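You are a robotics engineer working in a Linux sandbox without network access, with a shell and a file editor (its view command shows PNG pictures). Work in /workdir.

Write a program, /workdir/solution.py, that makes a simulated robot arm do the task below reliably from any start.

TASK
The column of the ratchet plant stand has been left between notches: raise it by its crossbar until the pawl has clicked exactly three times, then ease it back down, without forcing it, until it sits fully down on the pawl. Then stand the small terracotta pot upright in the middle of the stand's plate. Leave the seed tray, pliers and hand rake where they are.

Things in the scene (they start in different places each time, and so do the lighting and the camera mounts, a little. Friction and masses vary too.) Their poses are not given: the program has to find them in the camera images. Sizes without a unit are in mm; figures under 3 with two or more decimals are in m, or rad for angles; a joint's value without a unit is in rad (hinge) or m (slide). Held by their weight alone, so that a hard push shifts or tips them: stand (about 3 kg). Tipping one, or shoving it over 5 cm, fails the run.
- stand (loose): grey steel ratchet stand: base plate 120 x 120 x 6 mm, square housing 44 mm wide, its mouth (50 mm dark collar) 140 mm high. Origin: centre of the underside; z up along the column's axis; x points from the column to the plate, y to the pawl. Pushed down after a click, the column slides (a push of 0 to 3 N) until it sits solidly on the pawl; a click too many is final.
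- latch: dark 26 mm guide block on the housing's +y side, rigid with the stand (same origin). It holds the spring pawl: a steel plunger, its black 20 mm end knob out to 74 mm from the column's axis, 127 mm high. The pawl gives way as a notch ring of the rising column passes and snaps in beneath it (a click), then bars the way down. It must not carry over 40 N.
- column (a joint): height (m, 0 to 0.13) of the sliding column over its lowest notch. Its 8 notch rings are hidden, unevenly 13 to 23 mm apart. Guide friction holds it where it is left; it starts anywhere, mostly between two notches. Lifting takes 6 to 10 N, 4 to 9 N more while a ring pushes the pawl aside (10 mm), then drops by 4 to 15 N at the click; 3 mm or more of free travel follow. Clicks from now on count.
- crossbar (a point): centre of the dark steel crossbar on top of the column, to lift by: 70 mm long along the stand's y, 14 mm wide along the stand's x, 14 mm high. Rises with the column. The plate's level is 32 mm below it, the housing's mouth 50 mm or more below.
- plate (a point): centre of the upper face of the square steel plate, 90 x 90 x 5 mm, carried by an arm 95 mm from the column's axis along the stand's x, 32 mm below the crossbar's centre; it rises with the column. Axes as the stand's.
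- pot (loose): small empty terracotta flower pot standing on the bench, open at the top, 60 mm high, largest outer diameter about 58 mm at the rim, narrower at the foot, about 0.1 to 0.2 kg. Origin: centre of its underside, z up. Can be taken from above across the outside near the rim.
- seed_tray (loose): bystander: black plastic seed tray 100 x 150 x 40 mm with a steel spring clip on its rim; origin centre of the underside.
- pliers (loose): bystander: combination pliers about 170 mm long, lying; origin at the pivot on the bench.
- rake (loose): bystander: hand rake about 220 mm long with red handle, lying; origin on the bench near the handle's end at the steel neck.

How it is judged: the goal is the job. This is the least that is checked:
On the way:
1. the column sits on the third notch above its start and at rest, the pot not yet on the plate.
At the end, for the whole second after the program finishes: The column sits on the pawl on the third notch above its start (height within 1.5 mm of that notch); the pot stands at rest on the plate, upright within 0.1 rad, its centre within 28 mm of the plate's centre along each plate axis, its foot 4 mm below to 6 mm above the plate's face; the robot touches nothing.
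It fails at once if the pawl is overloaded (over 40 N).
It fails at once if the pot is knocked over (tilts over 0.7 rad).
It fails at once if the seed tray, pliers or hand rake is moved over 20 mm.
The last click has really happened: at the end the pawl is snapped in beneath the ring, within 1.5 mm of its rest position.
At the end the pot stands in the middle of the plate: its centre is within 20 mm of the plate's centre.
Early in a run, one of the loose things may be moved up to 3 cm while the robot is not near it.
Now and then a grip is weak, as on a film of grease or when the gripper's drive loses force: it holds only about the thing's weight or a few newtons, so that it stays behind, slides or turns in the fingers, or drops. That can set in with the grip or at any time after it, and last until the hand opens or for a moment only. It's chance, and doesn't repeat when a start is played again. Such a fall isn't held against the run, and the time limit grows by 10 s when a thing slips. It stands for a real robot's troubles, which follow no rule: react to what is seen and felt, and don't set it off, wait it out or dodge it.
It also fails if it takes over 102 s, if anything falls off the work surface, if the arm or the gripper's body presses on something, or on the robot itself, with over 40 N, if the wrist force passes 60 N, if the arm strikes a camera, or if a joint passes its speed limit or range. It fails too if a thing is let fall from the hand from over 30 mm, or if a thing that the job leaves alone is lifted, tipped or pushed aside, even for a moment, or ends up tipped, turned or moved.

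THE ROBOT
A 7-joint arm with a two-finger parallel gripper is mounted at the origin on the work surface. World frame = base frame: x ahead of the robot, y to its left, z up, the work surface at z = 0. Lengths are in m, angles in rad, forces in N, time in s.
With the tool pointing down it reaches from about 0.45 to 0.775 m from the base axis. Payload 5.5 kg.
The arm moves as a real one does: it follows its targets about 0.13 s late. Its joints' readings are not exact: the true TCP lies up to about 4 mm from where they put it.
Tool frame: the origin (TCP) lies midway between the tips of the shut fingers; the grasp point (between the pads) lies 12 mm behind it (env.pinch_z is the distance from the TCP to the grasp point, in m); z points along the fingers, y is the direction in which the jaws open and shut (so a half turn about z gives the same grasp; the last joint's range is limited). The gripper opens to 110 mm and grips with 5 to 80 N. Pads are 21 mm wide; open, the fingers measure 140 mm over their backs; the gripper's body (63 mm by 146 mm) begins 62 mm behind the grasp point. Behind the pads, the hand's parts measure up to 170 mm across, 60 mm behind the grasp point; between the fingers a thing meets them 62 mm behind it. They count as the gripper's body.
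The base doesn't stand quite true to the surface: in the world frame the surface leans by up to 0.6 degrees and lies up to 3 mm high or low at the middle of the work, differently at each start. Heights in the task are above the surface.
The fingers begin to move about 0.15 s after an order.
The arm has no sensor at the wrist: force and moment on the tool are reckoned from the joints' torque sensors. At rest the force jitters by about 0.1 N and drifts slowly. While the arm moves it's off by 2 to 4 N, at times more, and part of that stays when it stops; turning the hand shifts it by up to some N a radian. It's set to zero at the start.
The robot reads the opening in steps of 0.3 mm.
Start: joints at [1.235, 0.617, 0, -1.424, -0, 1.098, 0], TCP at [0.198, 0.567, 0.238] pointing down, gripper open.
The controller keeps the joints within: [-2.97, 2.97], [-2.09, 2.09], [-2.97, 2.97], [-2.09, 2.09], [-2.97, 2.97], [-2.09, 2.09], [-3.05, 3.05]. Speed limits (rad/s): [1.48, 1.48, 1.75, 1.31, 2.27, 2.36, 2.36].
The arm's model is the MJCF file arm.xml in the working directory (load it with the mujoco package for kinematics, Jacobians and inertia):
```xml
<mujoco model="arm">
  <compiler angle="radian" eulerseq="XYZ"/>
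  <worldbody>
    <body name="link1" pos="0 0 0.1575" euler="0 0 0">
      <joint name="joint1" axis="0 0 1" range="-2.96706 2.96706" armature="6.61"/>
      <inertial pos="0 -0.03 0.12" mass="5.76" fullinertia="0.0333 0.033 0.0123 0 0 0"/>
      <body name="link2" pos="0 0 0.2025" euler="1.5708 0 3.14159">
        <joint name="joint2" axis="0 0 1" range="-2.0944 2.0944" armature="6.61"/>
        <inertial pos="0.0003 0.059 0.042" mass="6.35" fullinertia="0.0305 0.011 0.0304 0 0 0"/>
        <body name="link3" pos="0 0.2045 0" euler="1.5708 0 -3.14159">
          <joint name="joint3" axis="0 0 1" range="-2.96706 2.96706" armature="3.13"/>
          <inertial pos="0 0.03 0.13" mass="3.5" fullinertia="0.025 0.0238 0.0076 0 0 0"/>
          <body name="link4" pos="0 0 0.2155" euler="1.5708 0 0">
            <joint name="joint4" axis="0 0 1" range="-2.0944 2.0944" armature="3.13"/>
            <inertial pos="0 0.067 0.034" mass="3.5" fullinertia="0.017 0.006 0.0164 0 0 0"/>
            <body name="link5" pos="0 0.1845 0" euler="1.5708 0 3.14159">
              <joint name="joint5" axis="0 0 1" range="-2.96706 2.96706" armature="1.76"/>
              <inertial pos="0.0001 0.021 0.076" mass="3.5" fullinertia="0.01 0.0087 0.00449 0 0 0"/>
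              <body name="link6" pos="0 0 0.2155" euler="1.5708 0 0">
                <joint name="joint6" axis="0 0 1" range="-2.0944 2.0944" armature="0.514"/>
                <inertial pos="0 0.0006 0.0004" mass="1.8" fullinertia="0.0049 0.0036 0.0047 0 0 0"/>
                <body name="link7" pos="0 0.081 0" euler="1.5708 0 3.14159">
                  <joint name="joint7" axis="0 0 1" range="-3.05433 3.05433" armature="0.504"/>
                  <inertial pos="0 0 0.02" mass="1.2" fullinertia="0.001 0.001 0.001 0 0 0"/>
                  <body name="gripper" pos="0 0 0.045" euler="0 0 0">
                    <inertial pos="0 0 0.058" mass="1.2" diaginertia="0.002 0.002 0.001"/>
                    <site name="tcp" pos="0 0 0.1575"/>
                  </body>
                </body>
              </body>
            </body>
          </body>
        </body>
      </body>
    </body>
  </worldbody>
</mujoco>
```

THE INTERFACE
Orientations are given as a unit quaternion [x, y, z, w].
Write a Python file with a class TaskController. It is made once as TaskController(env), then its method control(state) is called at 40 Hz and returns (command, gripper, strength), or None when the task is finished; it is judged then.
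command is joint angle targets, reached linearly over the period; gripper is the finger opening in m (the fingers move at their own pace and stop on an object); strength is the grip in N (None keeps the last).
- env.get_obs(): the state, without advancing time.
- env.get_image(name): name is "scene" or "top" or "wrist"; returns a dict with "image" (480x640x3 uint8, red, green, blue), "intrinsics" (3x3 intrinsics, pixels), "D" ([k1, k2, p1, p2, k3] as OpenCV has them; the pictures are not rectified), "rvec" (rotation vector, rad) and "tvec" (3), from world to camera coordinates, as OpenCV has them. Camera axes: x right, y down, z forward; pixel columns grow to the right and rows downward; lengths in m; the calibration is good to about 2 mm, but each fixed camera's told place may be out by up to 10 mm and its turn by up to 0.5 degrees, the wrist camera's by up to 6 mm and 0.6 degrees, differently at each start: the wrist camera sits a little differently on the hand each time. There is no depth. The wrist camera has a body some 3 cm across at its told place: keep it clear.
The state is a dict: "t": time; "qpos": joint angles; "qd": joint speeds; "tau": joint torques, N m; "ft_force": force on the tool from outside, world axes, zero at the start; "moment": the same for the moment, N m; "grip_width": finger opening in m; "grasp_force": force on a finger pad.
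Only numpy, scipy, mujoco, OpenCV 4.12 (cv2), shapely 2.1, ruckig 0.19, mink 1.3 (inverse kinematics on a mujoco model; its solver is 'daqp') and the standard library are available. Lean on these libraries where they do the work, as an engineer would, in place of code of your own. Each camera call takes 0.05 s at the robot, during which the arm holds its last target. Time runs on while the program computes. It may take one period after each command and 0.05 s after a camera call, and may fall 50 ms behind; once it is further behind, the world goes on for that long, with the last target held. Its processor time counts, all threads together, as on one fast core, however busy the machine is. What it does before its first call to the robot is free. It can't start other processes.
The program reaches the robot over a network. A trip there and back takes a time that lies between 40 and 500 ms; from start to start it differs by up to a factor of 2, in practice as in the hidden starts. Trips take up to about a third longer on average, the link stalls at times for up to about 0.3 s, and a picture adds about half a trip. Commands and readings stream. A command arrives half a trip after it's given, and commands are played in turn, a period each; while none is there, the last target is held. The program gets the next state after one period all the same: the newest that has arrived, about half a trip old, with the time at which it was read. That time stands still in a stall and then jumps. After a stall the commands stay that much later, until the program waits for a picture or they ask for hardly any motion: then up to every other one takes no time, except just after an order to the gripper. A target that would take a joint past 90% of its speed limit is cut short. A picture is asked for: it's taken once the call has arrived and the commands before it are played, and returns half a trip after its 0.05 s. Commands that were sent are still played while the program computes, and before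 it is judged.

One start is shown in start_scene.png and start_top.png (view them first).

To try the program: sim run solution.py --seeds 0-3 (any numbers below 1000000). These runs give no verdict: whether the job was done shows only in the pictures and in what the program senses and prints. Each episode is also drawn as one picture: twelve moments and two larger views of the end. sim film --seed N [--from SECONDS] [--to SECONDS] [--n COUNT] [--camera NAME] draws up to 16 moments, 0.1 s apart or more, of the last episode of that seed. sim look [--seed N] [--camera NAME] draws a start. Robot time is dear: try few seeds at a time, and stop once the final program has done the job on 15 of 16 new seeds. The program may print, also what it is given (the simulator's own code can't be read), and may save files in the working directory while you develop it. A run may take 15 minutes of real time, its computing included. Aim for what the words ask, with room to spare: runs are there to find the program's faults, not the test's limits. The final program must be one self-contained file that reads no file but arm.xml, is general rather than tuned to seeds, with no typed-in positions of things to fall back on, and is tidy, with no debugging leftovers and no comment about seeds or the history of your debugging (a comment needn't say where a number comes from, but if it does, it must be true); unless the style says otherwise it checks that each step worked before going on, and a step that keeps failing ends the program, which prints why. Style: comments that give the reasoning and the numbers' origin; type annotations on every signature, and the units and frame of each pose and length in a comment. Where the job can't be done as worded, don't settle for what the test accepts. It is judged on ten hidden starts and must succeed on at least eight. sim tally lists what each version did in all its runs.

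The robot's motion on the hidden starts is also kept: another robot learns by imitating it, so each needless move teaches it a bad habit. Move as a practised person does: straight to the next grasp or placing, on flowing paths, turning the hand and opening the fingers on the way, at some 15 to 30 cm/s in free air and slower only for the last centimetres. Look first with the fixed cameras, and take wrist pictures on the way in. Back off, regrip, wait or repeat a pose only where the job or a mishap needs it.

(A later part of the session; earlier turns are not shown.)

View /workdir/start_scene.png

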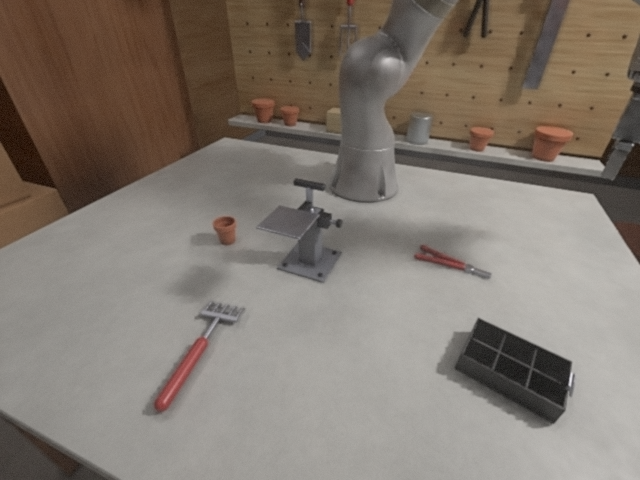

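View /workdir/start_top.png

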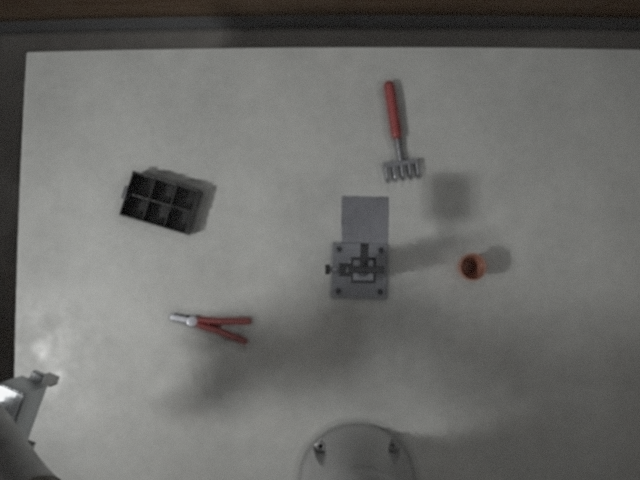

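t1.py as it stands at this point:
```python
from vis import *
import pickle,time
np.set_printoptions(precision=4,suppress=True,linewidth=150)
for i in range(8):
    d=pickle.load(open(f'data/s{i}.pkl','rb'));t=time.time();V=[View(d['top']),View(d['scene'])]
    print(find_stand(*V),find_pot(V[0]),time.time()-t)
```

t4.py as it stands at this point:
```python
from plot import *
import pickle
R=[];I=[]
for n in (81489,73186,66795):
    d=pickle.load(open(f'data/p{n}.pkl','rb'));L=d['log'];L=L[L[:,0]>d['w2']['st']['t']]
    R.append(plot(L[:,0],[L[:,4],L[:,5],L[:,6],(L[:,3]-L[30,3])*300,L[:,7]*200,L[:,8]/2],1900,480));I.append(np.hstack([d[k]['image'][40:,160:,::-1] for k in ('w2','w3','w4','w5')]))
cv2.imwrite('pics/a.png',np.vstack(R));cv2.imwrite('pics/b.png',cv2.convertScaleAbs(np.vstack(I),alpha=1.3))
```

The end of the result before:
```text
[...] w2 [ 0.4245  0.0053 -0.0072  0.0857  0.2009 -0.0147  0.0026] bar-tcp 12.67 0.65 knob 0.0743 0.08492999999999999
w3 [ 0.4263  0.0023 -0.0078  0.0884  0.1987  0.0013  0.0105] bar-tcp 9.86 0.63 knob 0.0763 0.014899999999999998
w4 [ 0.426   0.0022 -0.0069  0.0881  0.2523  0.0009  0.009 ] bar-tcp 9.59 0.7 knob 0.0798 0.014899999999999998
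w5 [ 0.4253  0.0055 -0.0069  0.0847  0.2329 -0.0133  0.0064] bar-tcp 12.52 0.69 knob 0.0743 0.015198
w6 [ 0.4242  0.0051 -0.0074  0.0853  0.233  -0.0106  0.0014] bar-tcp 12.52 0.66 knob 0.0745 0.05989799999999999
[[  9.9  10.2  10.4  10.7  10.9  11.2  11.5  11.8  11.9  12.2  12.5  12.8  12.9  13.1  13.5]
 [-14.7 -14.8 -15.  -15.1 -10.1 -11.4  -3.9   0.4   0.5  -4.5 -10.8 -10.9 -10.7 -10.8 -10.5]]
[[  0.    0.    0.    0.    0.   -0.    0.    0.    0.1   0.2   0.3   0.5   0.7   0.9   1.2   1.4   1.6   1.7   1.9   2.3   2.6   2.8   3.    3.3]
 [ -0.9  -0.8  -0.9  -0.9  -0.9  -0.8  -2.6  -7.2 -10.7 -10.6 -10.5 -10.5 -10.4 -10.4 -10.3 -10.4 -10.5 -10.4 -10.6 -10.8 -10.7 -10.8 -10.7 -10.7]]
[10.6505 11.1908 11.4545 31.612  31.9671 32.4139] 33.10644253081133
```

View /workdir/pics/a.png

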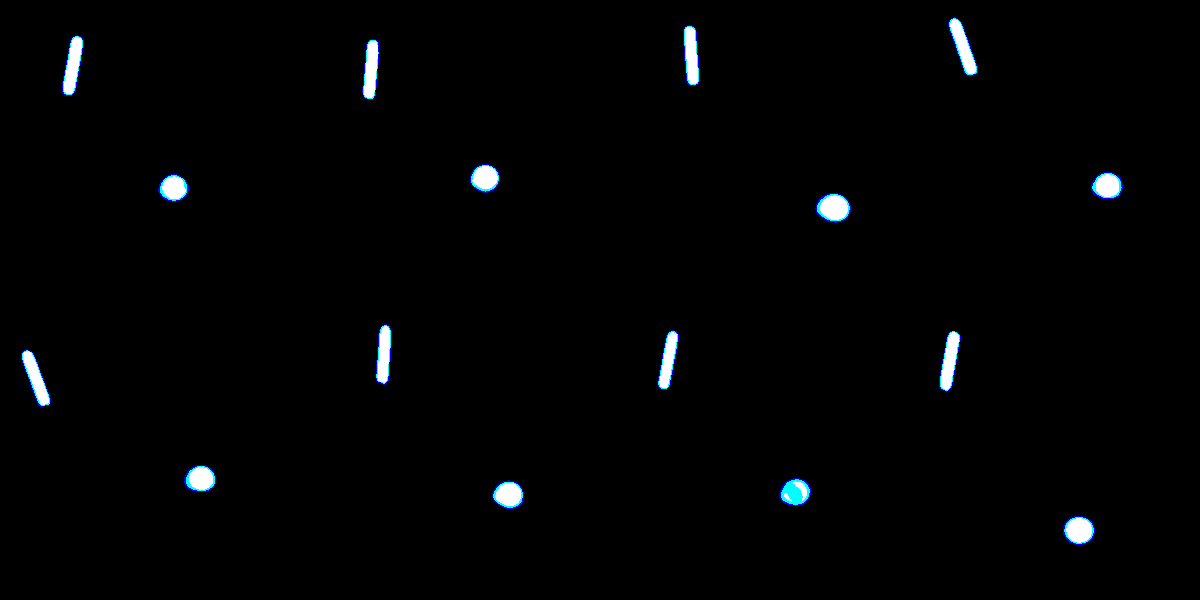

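```bash
cd /workdir; cat > solution.py <<'E'
"""Raise a ratchet stand by three clicks, seat it on its pawl, and stand a pot on its plate.

The stand and the pot are found by fitting their outlines to the pictures, first from the fixed
cameras and then from the wrist. The clicks, the seat and the pot's touch-down are felt.

Units are m, rad, N and s, and positions are in the world frame, unless a comment says otherwise.
A hand pose is [x, y, z, yaw]: the TCP, pointing down, and the heading of the tool's x axis.
A stand pose is [x, y, z, yaw, rise]: the column's axis where it meets the crossbar, the height of
the base's underside, the heading of the stand's x axis, and the crossbar's centre above the base.
"""
from __future__ import annotations

import itertools
from typing import Any, Callable, Generator, NamedTuple, Sequence

import cv2
import mink
import mujoco
import numpy as np
import ruckig
from scipy.interpolate import BSpline
from scipy.ndimage import map_coordinates
from scipy.optimize import least_squares
from scipy.spatial.transform import Rotation

Array = np.ndarray
Command = tuple[Array, float, float]  # joint targets (rad), finger opening (m), grip (N)
Steps = Generator[Command, None, Any]  # a piece of the job: yields one command per period

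PERIOD = 0.025  # s
TRIES = 4  # a step that has failed this often ends the program
UP = np.array([0.0, 0.0, 1.0, 0.0])  # straight up, as a change of hand pose

# Sizes from the task (m).
CLICKS = 3
BAR_WIDTH = 0.014
PLATE_FROM_BAR = np.array([0.095, 0.0, -0.032])  # stand frame
WIDEST_NOTCH_GAP = 0.023
POT_HEIGHT = 0.060
POT_RADIUS = 0.029

# The ratchet as felt in trial lifts: a ring adds 4.5 N for 7 mm, the pull then dips almost to
# nothing and is back at the free level 2 mm on. The seat is 1.2 mm above where the pull first falls.
DROP_FORCE = 3.0  # N; a click drops the pull by 4 N or more, the reading jitters by under 1 N
STEP_FORCE = 2.3  # N; a good half of the least that a ring adds
DIP_LENGTH = 0.002  # m
SEAT_ABOVE_DROP = 0.0012  # m
RING_SPAN = 0.010  # m; longer than one ring's push, shorter than the least notch gap of 13 mm
LIFT_SPEED = 0.012  # m/s; gives about five readings within the dip
LIFT_LEAD = 0.006  # m; the target leads the last reading by no more, so lag can't cost a click
SLIP = 0.0015  # m; the crossbar has slipped if it is seen to have moved this far in the fingers

# Grips (N). In trials the crossbar began to slide in the pads under twice the gripping force, so
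# a light grip limits what the hand can put on the pawl however late the readings come.
CLOSING_GRIP = 5.0
LIGHT_GRIP = 7.0
POT_GRIP = 20.0
BAR_GRIP = 40.0
OPENING = 0.085  # m; clears the crossbar even if the stand is moved by 3 cm, and the pot

FREE_SPEED = 0.28  # m/s
NEAR_SPEED = 0.12  # m/s, for the last centimetres


class Failure(Exception):
    """The job can't go on; the message says why."""


def rot_z(angle: float) -> Array:
    """Rotation matrix for a turn about z."""
    c, s = np.cos(angle), np.sin(angle)
    return np.array([[c, -s, 0.0], [s, c, 0.0], [0.0, 0.0, 1.0]])


def wrap(angle: float) -> float:
    """The same angle within +-pi."""
    return (angle + np.pi) % (2 * np.pi) - np.pi


# ------------------------------------------------------------------------------------ pictures

class View:
    """An undistorted picture with its camera's pose."""

    def __init__(self, shot: dict[str, Any]) -> None:
        self.matrix = np.array(shot["intrinsics"], float)  # pixels
        self.rotation = cv2.Rodrigues(np.array(shot["rvec"], float))[0]  # world to camera
        self.eye = -self.rotation.T @ np.ravel(shot["tvec"])  # the camera's place
        self.rgb = cv2.undistort(shot["image"], self.matrix, np.array(shot["D"], float))
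        # The offset keeps noise in black areas from counting as contrast.
        self.grey = cv2.cvtColor(self.rgb, cv2.COLOR_RGB2GRAY).astype(np.float32) + 12
        self.hidden = np.zeros(self.grey.shape, np.uint8)  # pixels that the hand covers

    def project(self, points: Array) -> Array:
        """Pixels of world points."""
        scaled = (points - self.eye) @ (self.matrix @ self.rotation).T
        return scaled[..., :2] / scaled[..., 2:]

    def at_height(self, pixel: Sequence[float], z: float) -> Array:
        """The world point at height z that is seen at a pixel."""
        ray = self.rotation.T @ np.linalg.solve(self.matrix, [*pixel, 1.0])
        return self.eye + ray * (z - self.eye[2]) / ray[2]

    def pixel_size(self, point: Array) -> float:
        """Metres per pixel at a world point."""
        return self.rotation[2] @ (point - self.eye) / self.matrix[0, 0]

    def world_shift(self, point: Array, shift: Array) -> Array:
        """The move (m, world) across the view that shifts a point's image by so many pixels."""
        return shift @ self.rotation[:2] * self.pixel_size(point)

    def shows(self, pixels: Array) -> Array:
        """Which pixels lie in the picture and not behind the hand."""
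        return map_coordinates(self.hidden, pixels.T[::-1], order=0, cval=1) == 0

    def gradient(self, blur: float) -> Array:
        """Gradient of log brightness after a blur (pixels), scaled to about an edge's contrast."""
        smooth = cv2.GaussianBlur(np.log(self.grey), (0, 0), blur)
        slopes = [cv2.Sobel(smooth, cv2.CV_32F, *order, scale=1 / 8) for order in ((1, 0), (0, 1))]
        return np.dstack(slopes) * np.float32(np.sqrt(2 * np.pi) * np.hypot(blur, 1))


class Outline(NamedTuple):
    """Points on the visible outline of some boxes."""
    box: Array  # which box each point is on
    local: Array  # where on that box, -1 to 1 along each of its axes
    pixels: Array
    normals: Array  # unit, in the picture, pointing away from the box


class Boxes(NamedTuple):
    """A thing modelled as boxes along its own axes."""
    shape: Array  # centre and size of each box (m, the thing's frame)
    rotation: Array  # the thing's frame to the world
    origin: Array  # m, world
    shiny: int = -1  # the box, if any, that may look brighter than what is behind it

    def points(self, box: Array | int, local: Array) -> Array:
        """World points on boxes, given from -1 to 1 along the box's axes."""
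        return (self.shape[box, 0] + self.shape[box, 1] / 2 * local) @ self.rotation.T + self.origin

    def outline(self, view: View, spacing: float, parts: Sequence[int]) -> Outline:
        """Points, so many m apart, on the outline of the chosen boxes where no box hides them."""
        eye = self.rotation.T @ (view.eye - self.origin)
        box, local, axes = [], [], []
        for part, a in itertools.product(parts, range(3)):
            centre, size = self.shape[part]
            b, c = (a + 1) % 3, (a + 2) % 3
            beyond = 2 * (eye - centre) / size
            count = int(size[a] / spacing)
            for side_b, side_c in itertools.product((-1, 1), repeat=2):
                # An edge is on the outline if just one of its two faces is turned to the camera.
                if count and (side_b * beyond[b] > 1) != (side_c * beyond[c] > 1):
                    edge = np.empty((count, 3))
                    edge[:, a] = (2 * np.arange(count) + 1) / count - 1
                    edge[:, [b, c]] = side_b, side_c
                    local.append(edge)
                    box += [part] * count
                    axes += [a] * count
        box, local, along = np.array(box), np.vstack(local), np.eye(3)[axes]
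        outward = local * (1 - along)

        # Slab test of each line of sight, from just off the surface, against each box.
        start = self.shape[box, 0] + self.shape[box, 1] / 2 * local + 3e-4 * outward
        centres, halves = self.shape[:, None, 0], self.shape[:, None, 1] / 2
        cuts = np.array([centres - halves - start, centres + halves - start]) / (eye - start)
        clear = ~(cuts.min(0).max(2).clip(0) < cuts.max(0).min(2)).any(0)

        points = self.points(box, local)
        pixels = view.project(points)
        tangents, outs = (view.project(points + 1e-3 * d @ self.rotation.T) - pixels
                          for d in (along, outward))
        normals = tangents[:, ::-1] * [1, -1] / np.linalg.norm(tangents, axis=1, keepdims=True)
        normals *= np.sign((normals * outs).sum(1, keepdims=True))
        keep = clear & view.shows(pixels)
        return Outline(box[keep], local[keep], pixels[keep], normals[keep])


BASE, HOUSING, COLLAR, LATCH, BAR, PLATE, ARM = range(7)
FAR_PARTS = (BASE, HOUSING, COLLAR, LATCH, BAR, PLATE)  # clear in the fixed cameras
NEAR_PARTS = (BASE, COLLAR, LATCH, BAR, PLATE, ARM)  # clear from straight above


def stand_boxes(pose: Array, lean: Sequence[float] = (0.0, 0.0)) -> Boxes:
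    """The stand at a stand pose, leaning about its crossbar (rad about world x and y).

    Sizes are the task's, or fitted to wrist pictures where it gives none. Parts with rounded edges
    are made thinner than they are, so that the box's outline falls on the one that is seen.
    """
    rise = pose[4]
    shape = np.array([[(0, 0, 0.003), (0.120, 0.120, 0.006)],
                      [(0, 0, 0.070), (0.044, 0.044, 0.128)],
                      [(0, 0, 0.136), (0.050, 0.050, 0.004)],
                      [(0, 0.033, 0.127), (0.026, 0.026, 0.022)],
                      [(0, 0, rise), (BAR_WIDTH, 0.069, 0.008)],
                      [(0.095, 0, rise - 0.0345), (0.090, 0.090, 0.003)],
                      [(0.028, 0, rise - 0.039), (0.056, 0.014, 0.008)]])
    rotation = cv2.Rodrigues(np.array([*lean, 0.0]))[0] @ rot_z(pose[3])
    return Boxes(shape, rotation, bar_centre(pose) - rise * rotation[:, 2], PLATE)


def bar_centre(pose: Array) -> Array:
    """The crossbar's centre (m, world) for a stand pose."""
    return pose[:3] + [0.0, 0.0, pose[4]]


def plate_centre(pose: Array) -> Array:
    """The centre of the plate's upper face (m, world) for a stand pose."""
    return bar_centre(pose) + rot_z(pose[3]) @ PLATE_FROM_BAR


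def edge_score(contrast: Array) -> Array:
    """1 for a clear dark-to-light edge; capped so that a few strong edges can't outvote many."""
    return np.clip(5 * contrast, -0.25, 1.0)


def best_shift(gradient: Array, line: Outline, reach: int, stride: int = 1) -> tuple[float, Array]:
    """Slide an outline by up to `reach` pixels; returns the best score and its shift (pixels)."""
    padded = cv2.copyMakeBorder(gradient, *[reach + 1] * 4, cv2.BORDER_CONSTANT)
    span = 2 * reach + 1
    scores = sum(edge_score(padded[v:v + span:stride, u:u + span:stride] @ normal)
                 for (u, v), normal in zip(np.rint(line.pixels).astype(int) + 1,
                                           line.normals.astype(np.float32)))
    _, best, _, where = cv2.minMaxLoc(scores)
    return best / len(line.pixels), np.array(where) * stride - reach


def snap_to_edges(view: View, line: Outline, reach: float, shiny: int) -> Outline:
    """Move each outline point along its normal to the best edge within `reach` pixels."""
    offsets = np.arange(-reach - 1, reach + 1.1, 0.5)
    samples = line.pixels[:, None] + offsets[:, None] * line.normals[:, None]
    tangents = line.normals[:, None, ::-1] * [1, -1]
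    profile = sum(map_coordinates(view.grey, (samples + side * tangents).transpose(2, 0, 1)[::-1],
                                  order=1, mode="nearest") for side in (-1.5, 0.0, 1.5))
    steps = (profile[:, 4:] - profile[:, :-4]) / profile.mean(1, keepdims=True)
    offsets = offsets[2:-2]
    # A shiny part's bevel glints just inside its outline: take the outermost edge of either sign.
    either = line.box == shiny
    steps[either] = np.abs(steps[either])
    best = steps.argmax(1)
    peaks = (steps >= 0.4 * steps.max(1, keepdims=True)) & (steps >= np.roll(steps, 1, axis=1))
    best[either] = (peaks * np.arange(len(offsets))).max(1)[either]
    contrast = steps[np.arange(len(best)), best]
    weights = (steps - 0.6 * contrast[:, None]).clip(0) * (abs(offsets - offsets[best, None]) < 1.2)
    found = (weights * offsets).sum(1) / (weights.sum(1) + 1e-9)
    keep = (contrast > 0.06) & (abs(offsets[best]) < reach)
    pixels = line.pixels + found[:, None] * line.normals
    return Outline(line.box[keep], line.local[keep], pixels[keep], line.normals[keep])


def fit_outlines(views: Sequence[View], models: Callable[[Array], list[Boxes]], guess: Array,
                 prior: Callable[[Array], Array], spacing: float, parts: Sequence[int],
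                 reaches: Sequence[float]) -> tuple[Array, float]:
    """Fit parameters so that each view's model lies on its edges, searching ever closer (pixels).

    Returns the parameters and the share of outline points that end within a pixel of an edge.
    """
    def misses(params: Array) -> Array:
        return np.concatenate([
            ((view.project(model.points(edge.box, edge.local)) - edge.pixels) * edge.normals).sum(1)
            for view, model, edge in zip(views, models(params), edges)])

    for reach in reaches:
        lines = [model.outline(view, spacing, parts) for view, model in zip(views, models(guess))]
        edges = [snap_to_edges(view, line, reach, model.shiny)
                 for view, line, model in zip(views, lines, models(guess))]
        guess = least_squares(lambda params: np.concatenate([misses(params), prior(params)]), guess,
                              loss="cauchy", f_scale=reach / 4, x_scale=0.01, ftol=1e-3).x
    return guess, np.sum(abs(misses(guess)) < 1) / max(1, sum(len(line.box) for line in lines))


def find_stand(top: View, scene: View) -> Array:
    """The stand pose from the fixed cameras, good to about a centimetre."""
    top_edges, scene_edges = top.gradient(1.5), scene.gradient(1.2)

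    def slide(pose: Array, parts: Sequence[int], reach: int, stride: int) -> tuple[float, Array]:
        line = stand_boxes(pose).outline(top, 0.012, parts)
        score, shift = best_shift(top_edges, line, reach, stride)
        return score, np.r_[top.at_height(top.project(pose[:3]) + shift, 0.0), pose[3:]]

    def in_scene(pose: Array) -> tuple[float, Array, Array]:
        line = stand_boxes(pose).outline(scene, 0.012, FAR_PARTS)
        return *best_shift(scene_edges, line, 16), pose

    # The square base anywhere under the top camera, then the side that the plate is on, then the
    # column's height from the side. The crossbar is 0.19 to 0.32 m above the base.
    rises = np.arange(0.19, 0.32, 0.007)
    middle = top.at_height(top.matrix[:2, 2], 0.0)
    _, pose = max((slide(np.r_[middle, yaw, rises[0]], [BASE], 231, 3)
                   for yaw in np.radians(np.arange(0, 90, 5))), key=lambda hit: hit[0])
    _, pose = max((slide(np.r_[pose[:3], pose[3] + turn * np.pi / 2, rise], FAR_PARTS, 5, 1)
                   for turn in range(4) for rise in rises[2::5]), key=lambda hit: hit[0])
    _, shift, pose = max((in_scene(np.r_[pose[:4], rise]) for rise in rises),
                         key=lambda hit: hit[0])

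    # Each camera gets an offset (m, world) of its own for the error of its told place.
    guess = np.r_[pose, np.zeros(3), scene.world_shift(bar_centre(pose), shift)]
    fitted, share = fit_outlines(
        [top, scene], lambda p: [stand_boxes(np.r_[p[:3] + d, p[3:5]]) for d in (p[5:8], p[8:])],
        guess, lambda p: np.r_[p[5:] / 0.007, p[2] / 0.002], 0.006, FAR_PARTS, (5, 3, 2))
    if share < 0.4:
        raise Failure("the fixed cameras don't show the stand")
    return fitted[:5]


def refit_stand(view: View, pose: Array) -> Array:
    """The stand pose from a wrist picture, given one that may be some centimetres out."""
    def fit(shift: Array) -> tuple[Array, float]:
        return fit_outlines([view], lambda p: [stand_boxes(p[:5], p[5:])],
                            np.r_[pose[:3] + shift, pose[3:], 0.0, 0.0],
                            lambda p: np.r_[p[5:] / 0.007, (p[4] - pose[4]) / 0.004],
                            0.003, NEAR_PARTS, (10, 7, 4, 3))

    model = stand_boxes(pose)
    line = model.outline(view, 0.008, NEAR_PARTS)
    across = np.linspace(-0.048, 0.048, 33)  # m; a move of 3 cm and the fixed cameras' error
    shifts = np.array(list(itertools.product(across, across, (-0.008, 0.0, 0.008))))
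    pixels = np.rint(view.project(model.points(line.box, line.local) + shifts[:, None]))
    pixels = pixels.clip(0, np.array(view.grey.shape[::-1]) - 1).astype(int)
    slopes = view.gradient(2.0)[pixels[..., 1], pixels[..., 0]]
    fitted, share = fit(shifts[edge_score((slopes * line.normals).sum(2)).sum(1).argmax()])
    if share < 0.3:
        raise Failure("the wrist camera doesn't show the stand")
    return fitted[:5]


def pad_offset(view: View, tcp: Array, tool: Array, opening: float) -> Array:
    """How far (m, tool frame) the pads are seen from where they are: the wrist camera's error.

    `tcp` is in the world frame and `tool` turns the tool frame into it.
    """
    pads = np.array([[(0, side * (opening + 0.003) / 2, -0.0125), (0.021, 0.003, 0.025)]
                     for side in (-1, 1)])  # m, tool frame; matched to wrist pictures
    line = Boxes(pads, tool, tcp).outline(view, 0.002, (0, 1))
    _, shift = best_shift(view.gradient(1.5), line, 24)
    offset, share = fit_outlines([view], lambda p: [Boxes(pads, tool, tcp + tool @ p)],
                                 tool.T @ view.world_shift(tcp, shift), lambda p: p / 0.004,
                                 0.0015, (0, 1), (5, 3, 2))
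    if share < 0.3:
        raise Failure("the wrist camera doesn't show the finger pads")
    return offset


def hide_hand(view: View, tcp: Array, tool: Array, opening: float) -> None:
    """Mark what the fingers and the gripper's body cover in a wrist picture."""
    fingers = [[(0, side * (opening + 0.015) / 2, -0.0375), (0.021, 0.015, 0.075)]
               for side in (-1, 1)]  # m, tool frame
    hand = Boxes(np.array(fingers + [[(0, 0, -0.1), (0.05, 0.17, 0.05)]]), tool, tcp)
    corners = np.array(list(itertools.product((-1, 1), repeat=3)))
    for box in range(len(hand.shape)):
        hull = cv2.convexHull(view.project(hand.points(box, corners)).astype(np.int32))
        cv2.fillConvexPoly(view.hidden, hull, 1)
    view.hidden = cv2.dilate(view.hidden, np.ones((7, 7), np.uint8))


class Pot(NamedTuple):
    """An upright pot."""
    foot: Array  # centre of the underside (m, world)
    radius: float  # at the rim (m)


def red_patches(view: View) -> list[Array]:
    """Contours (pixels) of what is redder than the bench: the pot and the tools' handles."""
    rgb = cv2.GaussianBlur(view.rgb.astype(np.float32), (0, 0), 1.0)
    redness = (rgb[..., 0] - rgb[..., 1]) / (rgb.sum(2) + 30)
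    mask = (redness > np.median(redness[::4, ::4]) + 0.05).astype(np.uint8)
    contours, _ = cv2.findContours(mask, cv2.RETR_EXTERNAL, cv2.CHAIN_APPROX_SIMPLE)
    return [contour for contour in contours if cv2.contourArea(contour) > 100]


def fit_pot(view: View, contour: Array, guess: Pot, sized: bool) -> tuple[Pot, float]:
    """Fit an upright pot to a contour; returns it and the misfit (m, root mean square).

    One picture can't tell size from distance: if `sized` the guess's radius is kept and the
    height is fitted, otherwise the other way round. The two outlines are compared by how far they
    reach in each direction, which the dark inside of the pot doesn't disturb.
    """
    turn = np.linspace(0, 2 * np.pi, 72, endpoint=False)
    circle = np.c_[np.cos(turn), np.sin(turn), np.zeros_like(turn)]
    directions = circle[:, :2].T
    seen = (contour[:, 0] @ directions).max(0)

    def pot_at(p: Array) -> Pot:
        return Pot(p, guess.radius) if sized else Pot(np.r_[p[:2], guess.foot[2]], p[2])

    def rings(pot: Pot) -> Array:
        # Rim, lower edge of the rim's band, and foot: (share of the rim's radius, height in m).
        return view.project(np.vstack([pot.foot + circle * pot.radius * share + [0, 0, height]
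                                       for share, height in ((1, POT_HEIGHT), (0.97, 0.048), (0.68, 0))]))

    params = guess.foot if sized else np.r_[guess.foot[:2], guess.radius]
    for _ in range(2):
        pixels = rings(pot_at(params))
        clear = view.shows(pixels[(pixels @ directions).argmax(0)])
        if clear.mean() < 0.3:
            return guess, np.inf
        fit = least_squares(lambda p: ((rings(pot_at(p)) @ directions).max(0) - seen)[clear],
                            params, loss="soft_l1", x_scale=0.01, ftol=1e-3)
        params = fit.x
    pot = pot_at(params)
    return pot, np.sqrt(np.mean(fit.fun ** 2)) * view.pixel_size(pot.foot + [0, 0, POT_HEIGHT])


def find_pot(view: View, level: float, radius: float | None = None) -> Pot | None:
    """The upright pot in a picture, its foot at the height `level` (m, world), or None.

    If the rim's radius (m) is known, `level` is only a first guess.
    """
    best, least = None, 0.002  # m; the largest misfit that passes for an upright pot
    for contour in red_patches(view):
        centre, extent = cv2.minEnclosingCircle(contour)
        rim = view.at_height(centre, level + POT_HEIGHT)
        if not 0.6 < extent * view.pixel_size(rim) / POT_RADIUS < 1.6:
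            continue
        guess = Pot(np.r_[rim[:2], level], radius or POT_RADIUS)
        pot, misfit = fit_pot(view, contour, guess, radius is not None)
        if misfit < least and 0.75 < pot.radius / POT_RADIUS < 1.25:
            best, least = pot, misfit
    return best


# -------------------------------------------------------------------------------------- clicks

class Drop(NamedTuple):
    """A sudden fall of the pull on the crossbar: a click, or the grip slipping."""
    height: float  # of the crossbar (m, world)
    rose: bool  # the pull had stepped up before, so a ring was on the pawl
    dipped: bool  # it came back up from its lowest, so the grip still holds
    fell: bool  # it ended lower than before
    at_once: bool  # it came before the pull had had time to build up


class PullTrace:
    """Finds the drops in the pull (N) against the crossbar's height (m, world) during one grip."""

    def __init__(self) -> None:
        self.samples: list[tuple[float, float]] = []
        self.fresh = 0  # first sample after the last drop
        self.onset: int | None = None  # first sample of a drop that is under way

    def add(self, height: float, pull: float) -> Drop | None:
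        """Take a reading; returns a drop once its whole dip has been passed."""
        self.samples.append((height, pull))
        heights, pulls = np.array(self.samples).T
        low = len(pulls) - 1 if self.onset is None else self.onset
        if low <= self.fresh:
            return None
        last = heights[low - 1]
        # Only nearby readings are compared, as the force's zero wanders while the arm moves.
        before = pulls[self.fresh:low][heights[self.fresh:low] > last - 0.002].max()
        if pulls[low] > before - DROP_FORCE:
            return None
        self.onset = low
        if height < heights[low] + DIP_LENGTH:
            return None
        self.fresh, self.onset = len(pulls) - 1, None
        after = pulls[-2:].max()
        taut = heights[0] + 0.0012  # m; by here the pull has built up
        earlier = pulls[:low][heights[:low] > max(taut, last - RING_SPAN)]
        return Drop(height=(last + heights[low]) / 2,
                    rose=before - earlier.min(initial=before) > STEP_FORCE,
                    dipped=after - pulls[low:].min() > STEP_FORCE,
                    fell=before - after > STEP_FORCE,
                    at_once=last < taut)


class RingCount:
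    """Counts rings rather than drops, so that a slip on a ring and its later click count once."""

    def __init__(self) -> None:
        self.count = 0
        self.height = -np.inf  # of the crossbar (m, world) where the last ring was felt
        self.clicked = True  # whether that ring has surely passed the pawl

    def note(self, height: float, clicked: bool) -> None:
        """Record that a ring was on the pawl with the crossbar at this height (m, world)."""
        new = height > self.height + RING_SPAN
        self.count += int(new)
        if new or (clicked and not self.clicked):
            self.height, self.clicked = height, clicked
            if clicked:
                print(f"click {self.count} with the crossbar at {1000 * height:.1f} mm")


# --------------------------------------------------------------------------------------- robot

class Robot:
    """The arm, gripper and wrist camera: their newest readings and their targets."""

    def __init__(self, env: Any) -> None:
        self.env = env
        self.model = mujoco.MjModel.from_xml_path("arm.xml")
        self.data = mujoco.MjData(self.model)
        self.joints = mink.Configuration(self.model)
        self.reach = mink.FrameTask("tcp", "site", position_cost=1.0, orientation_cost=0.5)
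        self.elbow_up = mink.PostureTask(self.model, cost=0.05 * np.eye(7)[2])
        self.elbow_up.set_target(np.zeros(7))
        self.limits = [mink.ConfigurationLimit(self.model, min_distance_from_limits=0.02)]

        self.sense(env.get_obs())
        self.joints.update(np.array(self.state["qpos"]))
        self.target = np.r_[self.tcp, np.arctan2(self.tool[1, 0], self.tool[0, 0])]  # hand pose
        self.opening, self.grip = OPENING, CLOSING_GRIP
        # Heading of the hand less the bearing of the TCP when the last joint is at mid-range.
        self.neutral = self.target[3] - np.arctan2(self.tcp[1], self.tcp[0]) + self.state["qpos"][6]

        view = View(env.get_image("wrist"))
        self.camera_turn = view.rotation @ self.tool  # tool to camera
        self.camera_place = self.tool.T @ (view.eye - self.tcp)  # as told (m, tool frame)
        self.camera_error = pad_offset(view, self.tcp, self.tool, self.width)  # m, tool frame

    def sense(self, state: dict[str, Any]) -> None:
        """Take in a new state."""
        self.state = state
        self.data.qpos[:] = state["qpos"]
        mujoco.mj_kinematics(self.model, self.data)
        self.tcp = self.data.site("tcp").xpos.copy()  # m, world
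        self.tool = self.data.site("tcp").xmat.reshape(3, 3).copy()  # tool to world
        self.force = np.array(state["ft_force"])  # N, world
        self.width = state["grip_width"]  # m

    def look(self) -> tuple[View, Array]:
        """A wrist picture, corrected for the camera's error, and the TCP (m, world) as it was taken."""
        view = View(self.env.get_image("wrist"))
        self.sense(self.env.get_obs())
        tool = view.rotation.T @ self.camera_turn
        tcp = view.eye - tool @ self.camera_place
        view.eye = view.eye - tool @ self.camera_error
        hide_hand(view, tcp, tool, self.width)
        return view, tcp

    def neutral_yaw(self, point: Array) -> float:
        """The hand's heading over a world point with the last joint at mid-range."""
        return self.neutral + np.arctan2(point[1], point[0])

    def command(self, pose: Array) -> Command:
        """The command for a hand pose close to the last one."""
        self.target = pose
        down = mink.SO3.from_matrix(rot_z(pose[3]) @ np.diag([1.0, -1.0, -1.0]))
        self.reach.set_target(mink.SE3.from_rotation_and_translation(down, pose[:3]))
        for _ in range(2):
            step = mink.solve_ik(self.joints, [self.reach, self.elbow_up], PERIOD, "daqp",
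                                 damping=1e-6, limits=self.limits)
            self.joints.integrate_inplace(step, PERIOD)
        return self.joints.q, self.opening, self.grip

    def hold(self, seconds: float, until: Callable[[], bool] = lambda: False) -> Steps:
        """Keep still for so long, or until a condition is met."""
        for _ in range(round(seconds / PERIOD)):
            if until():
                return
            yield self.command(self.target)

    def move(self, poses: Sequence[Array], speed: float,
             abort: Callable[[], bool] = lambda: False) -> Steps:
        """Sweep past hand poses, rounding the corners, and stop at the last; speed in m/s.

        Brakes along the path if `abort` comes true. Returns whether it got through without that.
        """
        corners = np.array([self.target, *poses])
        degree = min(2, len(poses))
        knots = np.r_[[0] * degree, np.linspace(0, 1, len(corners) - degree + 1), [1] * degree]
        path = BSpline(knots, corners, degree)(np.linspace(0, 1, 300))
        # A radian of turn counts as 0.2 m, which keeps the last joint well within its speed limit.
        lengths = np.linalg.norm(np.diff(path, axis=0) * [1, 1, 1, 0.2], axis=1)
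        along = np.r_[0, np.cumsum(lengths)]

        planner, goal = ruckig.Ruckig(1, PERIOD), ruckig.InputParameter(1)
        now = ruckig.OutputParameter(1)
        goal.target_position = [along[-1]]
        goal.max_velocity, goal.max_acceleration, goal.max_jerk = [speed], [0.7], [5.0]
        result, aborted = ruckig.Result.Working, False
        while result == ruckig.Result.Working:
            if abort():
                goal.control_interface, aborted = ruckig.ControlInterface.Velocity, True
            result = planner.update(goal, now)
            now.pass_to_input(goal)
            yield self.command(np.array([np.interp(now.new_position[0], along, p) for p in path.T]))
        return not aborted

    def close_on(self, size: float, tolerance: float, grip: float) -> Steps:
        """Close gently on a thing `size` m wide; returns whether it is held, with `grip` N."""
        # The fingers slow down as they near their order, so lead them in to the thing.
        self.opening, self.grip = size + 0.006, CLOSING_GRIP
        yield from self.hold(0.2)
        for _ in range(round(2.0 / PERIOD)):
            if self.state["grasp_force"] > CLOSING_GRIP / 2 or self.width < size - tolerance:
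                break
            self.opening = max(0.0, self.opening - 0.05 * PERIOD)
            yield self.command(self.target)
        yield from self.hold(0.3, lambda: self.width < size + tolerance)
        if abs(self.width - size) > tolerance:
            return False
        self.opening, self.grip = 0.0, grip
        yield from self.hold(0.15)
        return True

    def let_go(self) -> Steps:
        """Open the fingers and give them the time to begin moving."""
        self.opening = OPENING
        yield from self.hold(0.2)


# ----------------------------------------------------------------------------------------- job

class Ratchet:
    """Raises the column by three clicks and seats it."""

    def __init__(self, robot: Robot, stand: Array) -> None:
        self.robot = robot
        self.stand = stand  # stand pose
        self.rings = RingCount()
        self.trace = PullTrace()
        self.bar_over_tcp = robot.env.pinch_z  # m, world z
        self.free_force = np.zeros(3)  # N, world: the reading with nothing in the hand

    @property
    def height(self) -> float:
        """Height of the held crossbar (m, world) at the newest reading."""
        return self.robot.tcp[2] + self.bar_over_tcp

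    @property
    def target_height(self) -> float:
        """Height of the held crossbar (m, world) once the arm has reached its target."""
        return self.robot.target[2] + self.bar_over_tcp

    @property
    def load(self) -> Array:
        """Force of the crossbar on the hand (N, world)."""
        return self.robot.force - self.free_force

    def grasp_pose(self) -> Array:
        """Hand pose with the jaws across the crossbar, the camera on the pawl's side if it can be."""
        bar = bar_centre(self.stand)
        neutral = self.robot.neutral_yaw(bar)
        turn = wrap(self.stand[3] - np.pi / 2 - neutral)
        if abs(turn) > 2.8:  # the last joint's range ends at 3.05
            turn = wrap(turn + np.pi)
        return np.r_[bar, neutral + turn] - self.robot.env.pinch_z * UP

    def run(self) -> Steps:
        """Do this part of the job; returns the stand pose, with the hand open round the crossbar."""
        robot = self.robot
        above = self.grasp_pose() + 0.055 * UP
        crest = 0.2 * robot.target + 0.8 * above
        crest[2] = above[2] + 0.02
        yield from robot.move([crest, above], FREE_SPEED)
        self.stand = refit_stand(robot.look()[0], self.stand)
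        yield from self.take_bar()
        for _ in range(TRIES + CLICKS):
            if not (yield from self.lift()):
                yield from self.retake_bar()
            elif (yield from self.seat()):
                self.stand[4] = self.height - self.stand[2]
                yield from robot.let_go()
                return self.stand
            elif self.slipped():
                yield from self.retake_bar()
            else:
                print("the column came down past the last ring, so that has not clicked yet")
                self.rings.clicked, self.trace = False, PullTrace()
        raise Failure("the column would not come to sit on its third notch")

    def take_bar(self) -> Steps:
        """Bring the open fingers round the crossbar and grip it."""
        robot = self.robot
        for _ in range(TRIES):
            grasp = self.grasp_pose()
            over = grasp + 0.5 * (robot.target[2] - grasp[2]) * UP
            yield from robot.move([over, grasp], NEAR_SPEED)
            # A side push of some 7 N would tip the stand, so centre on a last look.
            self.stand = refit_stand(robot.look()[0], self.stand)
            yield from robot.move([self.grasp_pose()], NEAR_SPEED)
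            self.free_force = robot.force
            if (yield from robot.close_on(BAR_WIDTH, 0.004, BAR_GRIP)):
                self.bar_over_tcp, self.trace = robot.env.pinch_z, PullTrace()
                return
            print("the fingers did not close squarely on the crossbar")
            yield from self.open_fully()
        raise Failure("could not grip the crossbar")

    def open_fully(self) -> Steps:
        """Open the fingers and wait until they are out of the camera's way."""
        self.robot.opening = OPENING
        yield from self.robot.hold(1.5, lambda: self.robot.width > OPENING / 2)

    def retake_bar(self) -> Steps:
        """Grip afresh after a slip; guide friction holds the column meanwhile."""
        print("the crossbar slipped in the fingers: gripping again")
        yield from self.open_fully()
        yield from self.take_bar()

    def slipped(self) -> bool:
        """Look whether the crossbar has moved in the fingers, and update the stand pose."""
        view, tcp = self.robot.look()
        expected = tcp[2] + self.bar_over_tcp
        # Only the column can have moved. It leaves the pads after sliding some 20 mm.
        edges = view.gradient(2.0)
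        poses = [np.r_[self.stand[:4], expected + slide - self.stand[2]]
                 for slide in np.arange(-0.03, 0.016, 0.003)]
        guess = max(poses, key=lambda pose: best_shift(
            edges, stand_boxes(pose).outline(view, 0.006, (BAR, PLATE, ARM)), 1)[0])
        self.stand = refit_stand(view, guess)
        return abs(bar_centre(self.stand)[2] - expected) > SLIP

    def creep(self, rise: float) -> Command:
        """Move the held crossbar up by `rise` m, yielding sideways as the column isn't quite plumb."""
        side = self.load[:2]
        give = 1e-4 * PERIOD * (side - side.clip(-1.5, 1.5))  # 0.1 mm/s per N beyond the noise
        return self.robot.command(self.robot.target + np.r_[give, rise, 0.0])

    def lift(self) -> Steps:
        """Pull the column up past its third click; returns False if the grip slips first."""
        rings, robot = self.rings, self.robot
        robot.grip = BAR_GRIP
        start = checked = self.height
        while not (rings.count >= CLICKS and rings.clicked):
            ceiling = self.height + LIFT_LEAD
            if rings.count >= CLICKS and self.trace.onset is None:
                # The last ring was felt but not its click. One span on, it must have passed.
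                ceiling = min(ceiling, rings.height + RING_SPAN)
                rings.clicked = self.height > ceiling - 0.001
            yield self.creep(np.clip(ceiling - self.target_height, 0.0, LIFT_SPEED * PERIOD))

            pull = -self.load[2]
            if pull > 26.0:  # lifting takes 19 N at most; the stand leaves the bench at about 30 N
                raise Failure("the column is stuck")
            drop = self.trace.add(self.height, pull)
            if drop and drop.dipped and drop.fell:  # after a slip the pull stays low or returns in full
                rings.note(drop.height, True)
            elif drop:
                slipped = self.slipped()
                click = not slipped and (drop.fell or (drop.dipped and drop.at_once))
                if click or drop.rose:
                    rings.note(min(drop.height, bar_centre(self.stand)[2]), click)
                if slipped:
                    return False
            elif self.trace.onset is None and self.height > checked + 0.003:
                overdue = self.height > max(start, rings.height) + WIDEST_NOTCH_GAP + 0.005
                if pull < 4.5 or robot.width < BAR_WIDTH - 0.003 or overdue:  # lifting takes 6 N or more
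                    if self.slipped():
                        return False
                    if overdue:
                        raise Failure("the column rises but no click is felt")
                    checked = self.height
        return True

    def seat(self) -> Steps:
        """Ease the column down; returns whether it came to a solid stop."""
        self.robot.grip = LIGHT_GRIP
        seat = self.rings.height + SEAT_ABOVE_DROP
        while self.height > seat - 0.004:
            # Sliding takes 3 N at most. Well above the seat, ask for clearer proof of a stop.
            if self.load[2] > (6.0 if self.height < seat + 0.001 else 9.0):
                print(f"the column sits on the pawl, crossbar at {1000 * self.height:.1f} mm")
                return True
            # The seat is stiff, about 25 N/mm, so arrive at 1 mm/s.
            speed = np.clip(5.0 * (self.target_height - seat - 0.0003), 0.001, LIFT_SPEED)
            yield self.creep(-speed * PERIOD)
        return False


class Potting:
    """Stands the pot in the middle of the plate."""

    GRASP_HEIGHT = POT_HEIGHT - 0.022  # m; TCP above the foot, with the pads across the rim's band

    def __init__(self, robot: Robot, stand: Array, pot: Pot) -> None:
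        self.robot = robot
        self.stand = stand  # stand pose
        self.pot = pot

    def hand_over(self, foot: Array) -> Array:
        """Hand pose for a pot with its foot at a world point, turning no more than the wrist must."""
        neutral = self.robot.neutral_yaw(foot)
        yaw = np.clip(self.robot.target[3], neutral - 2.6, neutral + 2.6)
        return np.r_[foot, yaw] + self.GRASP_HEIGHT * UP

    def lost(self) -> bool:
        """Whether the fingers have closed to well under the pot's size."""
        return self.robot.width < 1.2 * self.pot.radius

    def run(self) -> Steps:
        """Do this part of the job, taking the pot up again if it slips or lands off the middle."""
        for _ in range(TRIES):
            if (yield from self.pick()) and (yield from self.place()):
                plate = plate_centre(self.stand)
                pot = find_pot(self.robot.look()[0], plate[2], self.pot.radius)
                if pot and abs(pot.foot[2] - plate[2]) < 0.015:
                    miss = np.linalg.norm(pot.foot[:2] - plate[:2])
                    print(f"the pot stands {1000 * miss:.1f} mm from the middle of the plate")
                    if miss < 0.012:
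                        return
            else:
                print("the pot is not in the hand: looking for it")
            yield from self.search()
        raise Failure("could not stand the pot on the plate")

    def search(self) -> Steps:
        """Find the pot again after a mishap."""
        yield from self.robot.let_go()
        raise Failure("the pot is not to be seen standing anywhere")

    def pick(self) -> Steps:
        """Go over to the pot and grip it; returns whether it is held."""
        robot = self.robot
        above = self.hand_over(self.pot.foot) + 0.06 * UP
        corners = [above]
        if np.linalg.norm(above[:2] - robot.target[:2]) > 0.05:
            clear = max(bar_centre(self.stand)[2] + 0.04, above[2])  # m; fingertips over the stand
            late = 0.1 * robot.target + 0.9 * above
            corners = [np.r_[p[:2], clear, p[3]] for p in (robot.target, late)] + corners
        yield from robot.move(corners, FREE_SPEED)
        pot = find_pot(robot.look()[0], self.pot.foot[2])
        if pot is None:
            return False
        self.pot = pot
        grasp = self.hand_over(pot.foot)
        # The sideways part is done before the fingertips are down at the rim.
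        yield from robot.move([grasp + 0.05 * UP, grasp + 0.02 * UP, grasp], NEAR_SPEED)
        if not (yield from robot.close_on(2 * pot.radius, 0.008, POT_GRIP)):
            return False
        self.pot = Pot(pot.foot, robot.width / 2)
        return True

    def place(self) -> Steps:
        """Carry the pot to the plate, set it down and draw back; returns False if it is lost."""
        robot = self.robot
        hover = self.hand_over(plate_centre(self.stand)) + 0.018 * UP
        # Be at full height before the pot comes over the plate's edge.
        back = robot.target - hover
        back[2] = 0.0
        back *= min(1.0, 0.18 / max(np.linalg.norm(back[:2]), 1e-6))
        crest = hover + 0.015 * UP
        lifted = robot.target + min(0.08, crest[2] - robot.target[2]) * UP
        if not (yield from robot.move([lifted, crest + back, crest, hover], FREE_SPEED, self.lost)):
            return False

        view, tcp = robot.look()
        pot = find_pot(view, tcp[2] - self.GRASP_HEIGHT, self.pot.radius)
        if self.lost():
            return False
        self.stand = refit_stand(view, self.stand)
        foot_to_tcp = tcp - pot.foot if pot else self.GRASP_HEIGHT * UP[:3]  # m, world
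        down = np.r_[plate_centre(self.stand) + foot_to_tcp, hover[3]]
        free = robot.force[2]
        robot.grip = LIGHT_GRIP
        yield from robot.move([down + 0.004 * UP], NEAR_SPEED)
        while robot.force[2] < free + 3.5:  # more than the pot's weight and the reading's error
            if self.lost() or robot.tcp[2] < down[2] - 0.008:
                break  # it has slid in the fingers onto the plate; the last look will tell
            yield robot.command(robot.target - 0.004 * PERIOD * UP)
        yield from robot.let_go()
        yield from robot.move([robot.target + 0.06 * UP], FREE_SPEED)
        return True


class TaskController:
    """Plays the job one command at a time."""

    def __init__(self, env: Any) -> None:
        cv2.setNumThreads(1)
        self.env = env
        self.robot: Robot | None = None
        self.steps = self.job()

    def job(self) -> Steps:
        """The whole job, from the first look to the last."""
        self.robot = Robot(self.env)
        top, scene = (View(self.env.get_image(name)) for name in ("top", "scene"))
        stand, pot = find_stand(top, scene), find_pot(top, 0.0)
        if pot is None:
            raise Failure("the top camera doesn't show the pot")
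        stand = yield from Ratchet(self.robot, stand).run()
        yield from Potting(self.robot, stand, Pot(np.r_[pot.foot[:2], stand[2]], pot.radius)).run()
        print("done")

    def control(self, state: dict[str, Any]) -> Command | None:
        """The next command, or None when the job is done or has failed."""
        if self.robot is not None:
            self.robot.sense(state)
        try:
            return next(self.steps, None)
        except Failure as failure:
            print(f"stopped: {failure}")
            return None
E
cat > t6.py <<'E'
import solution as S, pickle, numpy as np, time, cv2
from solution import *
cv2.setNumThreads(1)
np.set_printoptions(precision=4,suppress=True,linewidth=170)
fo=S.fit_outlines;sh=[]
def f(*a):
    r=fo(*a);sh.append(round(r[1],2));return r
S.fit_outlines=f
fp=S.fit_pot
def g(*a):
    r=fp(*a);print('     fit',r);return r
S.fit_pot=g
for i in range(8):
    d=pickle.load(open(f'data/s{i}.pkl','rb'));t=time.time();V=[View(d['top']),View(d['scene'])];print(find_stand(*V),sh[-1],find_pot(V[0],0) is not None,time.time()-t)
rng=np.random.default_rng(0)
for n in (47875,81489,73186,66795):
    d=pickle.load(open(f'data/p{n}.pkl','rb'));p=find_stand(View(d['top']),View(d['scene']));k='w0' if 'w0' in d else 'w1';off=pad_offset(View(d[k]),*d[k]['tcp'],d[k]['st']['grip_width']);print(off,sh[-1])
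    for k in ('w1','w2','w3','w4','w5','w6'):
        if k not in d: break
        v=View(d[k]);t,R=d[k]['tcp'];v.eye-=R@off;hide_hand(v,t,R,d[k]['st']['grip_width'])
        if n==47875 and k=='w3': find_pot(v,0);break
        if k>'w2': p[4]+=t[2]-z0
        z0=t[2];t0=time.time();p=refit_stand(v,p);t0=time.time()-t0;s=sh[-1]
        B=np.array([bar_centre(refit_stand(v,p+rng.uniform(-1,1,5)*[.025,.025,.008,.03,.004])) for _ in range(8)])
        print(k,p,round((p[2]+p[4]-t[2])*1000,2),s,np.ptp(B,axis=0)*1000,round(t0,2))
E
OMP_NUM_THREADS=1 python t6.py
```

```text
     fit (Pot(foot=array([ 0.5296, -0.2667,  0.    ]), radius=np.float64(0.025832725585117493)), np.float64(0.0005227573908778271))
[0.5003 0.0102 0.0001 5.8454 0.2469] 0.72 True 0.2154254913330078
     fit (Pot(foot=array([ 0.551 , -0.2934,  0.    ]), radius=np.float64(0.02561494001354505)), np.float64(0.0011566943972661286))
[ 0.4816  0.1218 -0.0003  0.3981  0.2161] 0.75 True 0.18167662620544434
     fit (Pot(foot=array([ 0.4794, -0.3515,  0.    ]), radius=np.float64(0.027718517793864764)), np.float64(0.0008090143300151406))
[ 0.462   0.0174 -0.      5.9112  0.2357] 0.81 True 0.20916032791137695
     fit (Pot(foot=array([ 0.5118, -0.3487,  0.    ]), radius=np.float64(0.02612864470282525)), np.float64(0.0006327844921901448))
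[ 0.445  -0.0008  0.      0.0796  0.2023] 0.74 True 0.18012046813964844
     fit (Pot(foot=array([ 0.547, -0.333,  0.   ]), radius=np.float64(0.02615556230513593)), np.float64(0.0007744370081679776))
[ 0.5218  0.0488 -0.      5.9006  0.2357] 0.77 True 0.22043514251708984
     fit (Pot(foot=array([ 0.4992, -0.3515,  0.    ]), radius=np.float64(0.026639080050978516)), np.float64(0.0006722936621475497))
[ 0.5136  0.0885 -0.      6.085   0.1967] 0.79 True 0.3266773223876953
     fit (Pot(foot=array([ 0.5393, -0.3212,  0.    ]), radius=np.float64(0.02542706094491638)), np.float64(0.0005986822043221803))
[0.4907 0.0194 0.0002 6.1858 0.263 ] 0.82 True 0.28941917419433594
     fit (Pot(foot=array([ 0.4511, -0.256 ,  0.    ]), radius=np.float64(0.027278399156231353)), np.float64(0.0005587499860560381))
[0.493  0.1047 0.     6.0327 0.2154] 0.81 True 0.2664017677307129
[ 0.0042 -0.0017 -0.0012] 0.76
w1 [0.505  0.0217 0.0024 5.8628 0.2455] -59.62 0.71 [0.0179 0.0063 0.02  ] 0.16
w2 [0.5057 0.0215 0.0011 5.8622 0.2467] -24.63 0.7 [0.0075 0.0132 0.0255] 0.13
     fit (Pot(foot=array([ 0.5262, -0.2637,  0.    ]), radius=np.float64(0.028113358588882913)), np.float64(0.0003350861818591348))
[ 0.0034  0.0043 -0.0009] 0.79
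w1 [ 0.487   0.1115 -0.0052  0.4196  0.2174] -54.13 0.76 [0.0019 0.0038 0.002 ] 0.14
w2 [ 0.4782  0.093  -0.005   0.4176  0.2176] 12.82 0.65 [0.0214 0.0291 0.0178] 0.13
w3 [ 0.4787  0.0935 -0.0053  0.4189  0.218 ] 12.77 0.77 [0.0058 0.0184 0.0072] 0.12
w4 [ 0.479   0.0939 -0.0052  0.4161  0.2724] 12.41 0.71 [0.045  0.0603 0.0062] 0.07
w5 [ 0.4791  0.0938 -0.0054  0.4166  0.2707] 12.7 0.75 [0.0025 0.0307 0.0164] 0.12
w6 [ 0.4788  0.0936 -0.0056  0.4171  0.2712] 13.67 0.63 [0.1128 0.159  0.0617] 0.11
[ 0.0056 -0.0004  0.0013] 0.84
w1 [ 0.4629  0.0121 -0.0048  5.924   0.2371] -53.43 0.8 [0.0028 0.0036 0.0049] 0.12
w2 [ 0.4631  0.0124 -0.0048  5.9233  0.2373] 12.73 0.75 [0.0111 0.0199 0.0131] 0.12
w3 [ 0.4641  0.012  -0.0049  5.9224  0.2373] 12.68 0.77 [0.0206 0.0129 0.0364] 0.12
w4 [ 0.4641  0.0117 -0.005   5.9219  0.292 ] 12.52 0.81 [0.0275 0.0149 0.0222] 0.11
w5 [ 0.4641  0.0115 -0.0051  5.9219  0.2834] 13.14 0.78 [0.0103 0.0291 0.0188] 0.08
w6 [ 0.4638  0.0116 -0.0049  5.9229  0.2837] 14.36 0.7 [0.0817 0.0727 0.0885] 0.07
[ 0.0007  0.0001 -0.0019] 0.82
w1 [ 0.4442  0.0046 -0.0078  0.089   0.2014] -58.92 0.73 [0.0091 0.0423 0.0143] 0.12
w2 [ 0.4245  0.0052 -0.0072  0.0864  0.2008] 12.58 0.75 [0.0017 0.0057 0.0162] 0.1
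w3 [ 0.4255  0.0054 -0.0073  0.0878  0.2006] 12.16 0.71 [0.0064 0.0345 0.0141] 0.11
w4 [ 0.4251  0.0055 -0.0074  0.0851  0.2553] 12.13 0.76 [0.0085 0.0152 0.009 ] 0.11
w5 [ 0.4253  0.0055 -0.0068  0.0855  0.2328] 12.53 0.81 [0.0056 0.0057 0.0083] 0.07
w6 [ 0.4243  0.005  -0.0074  0.086   0.2329] 12.48 0.7 [0.0085 0.0352 0.0487] 0.07
```

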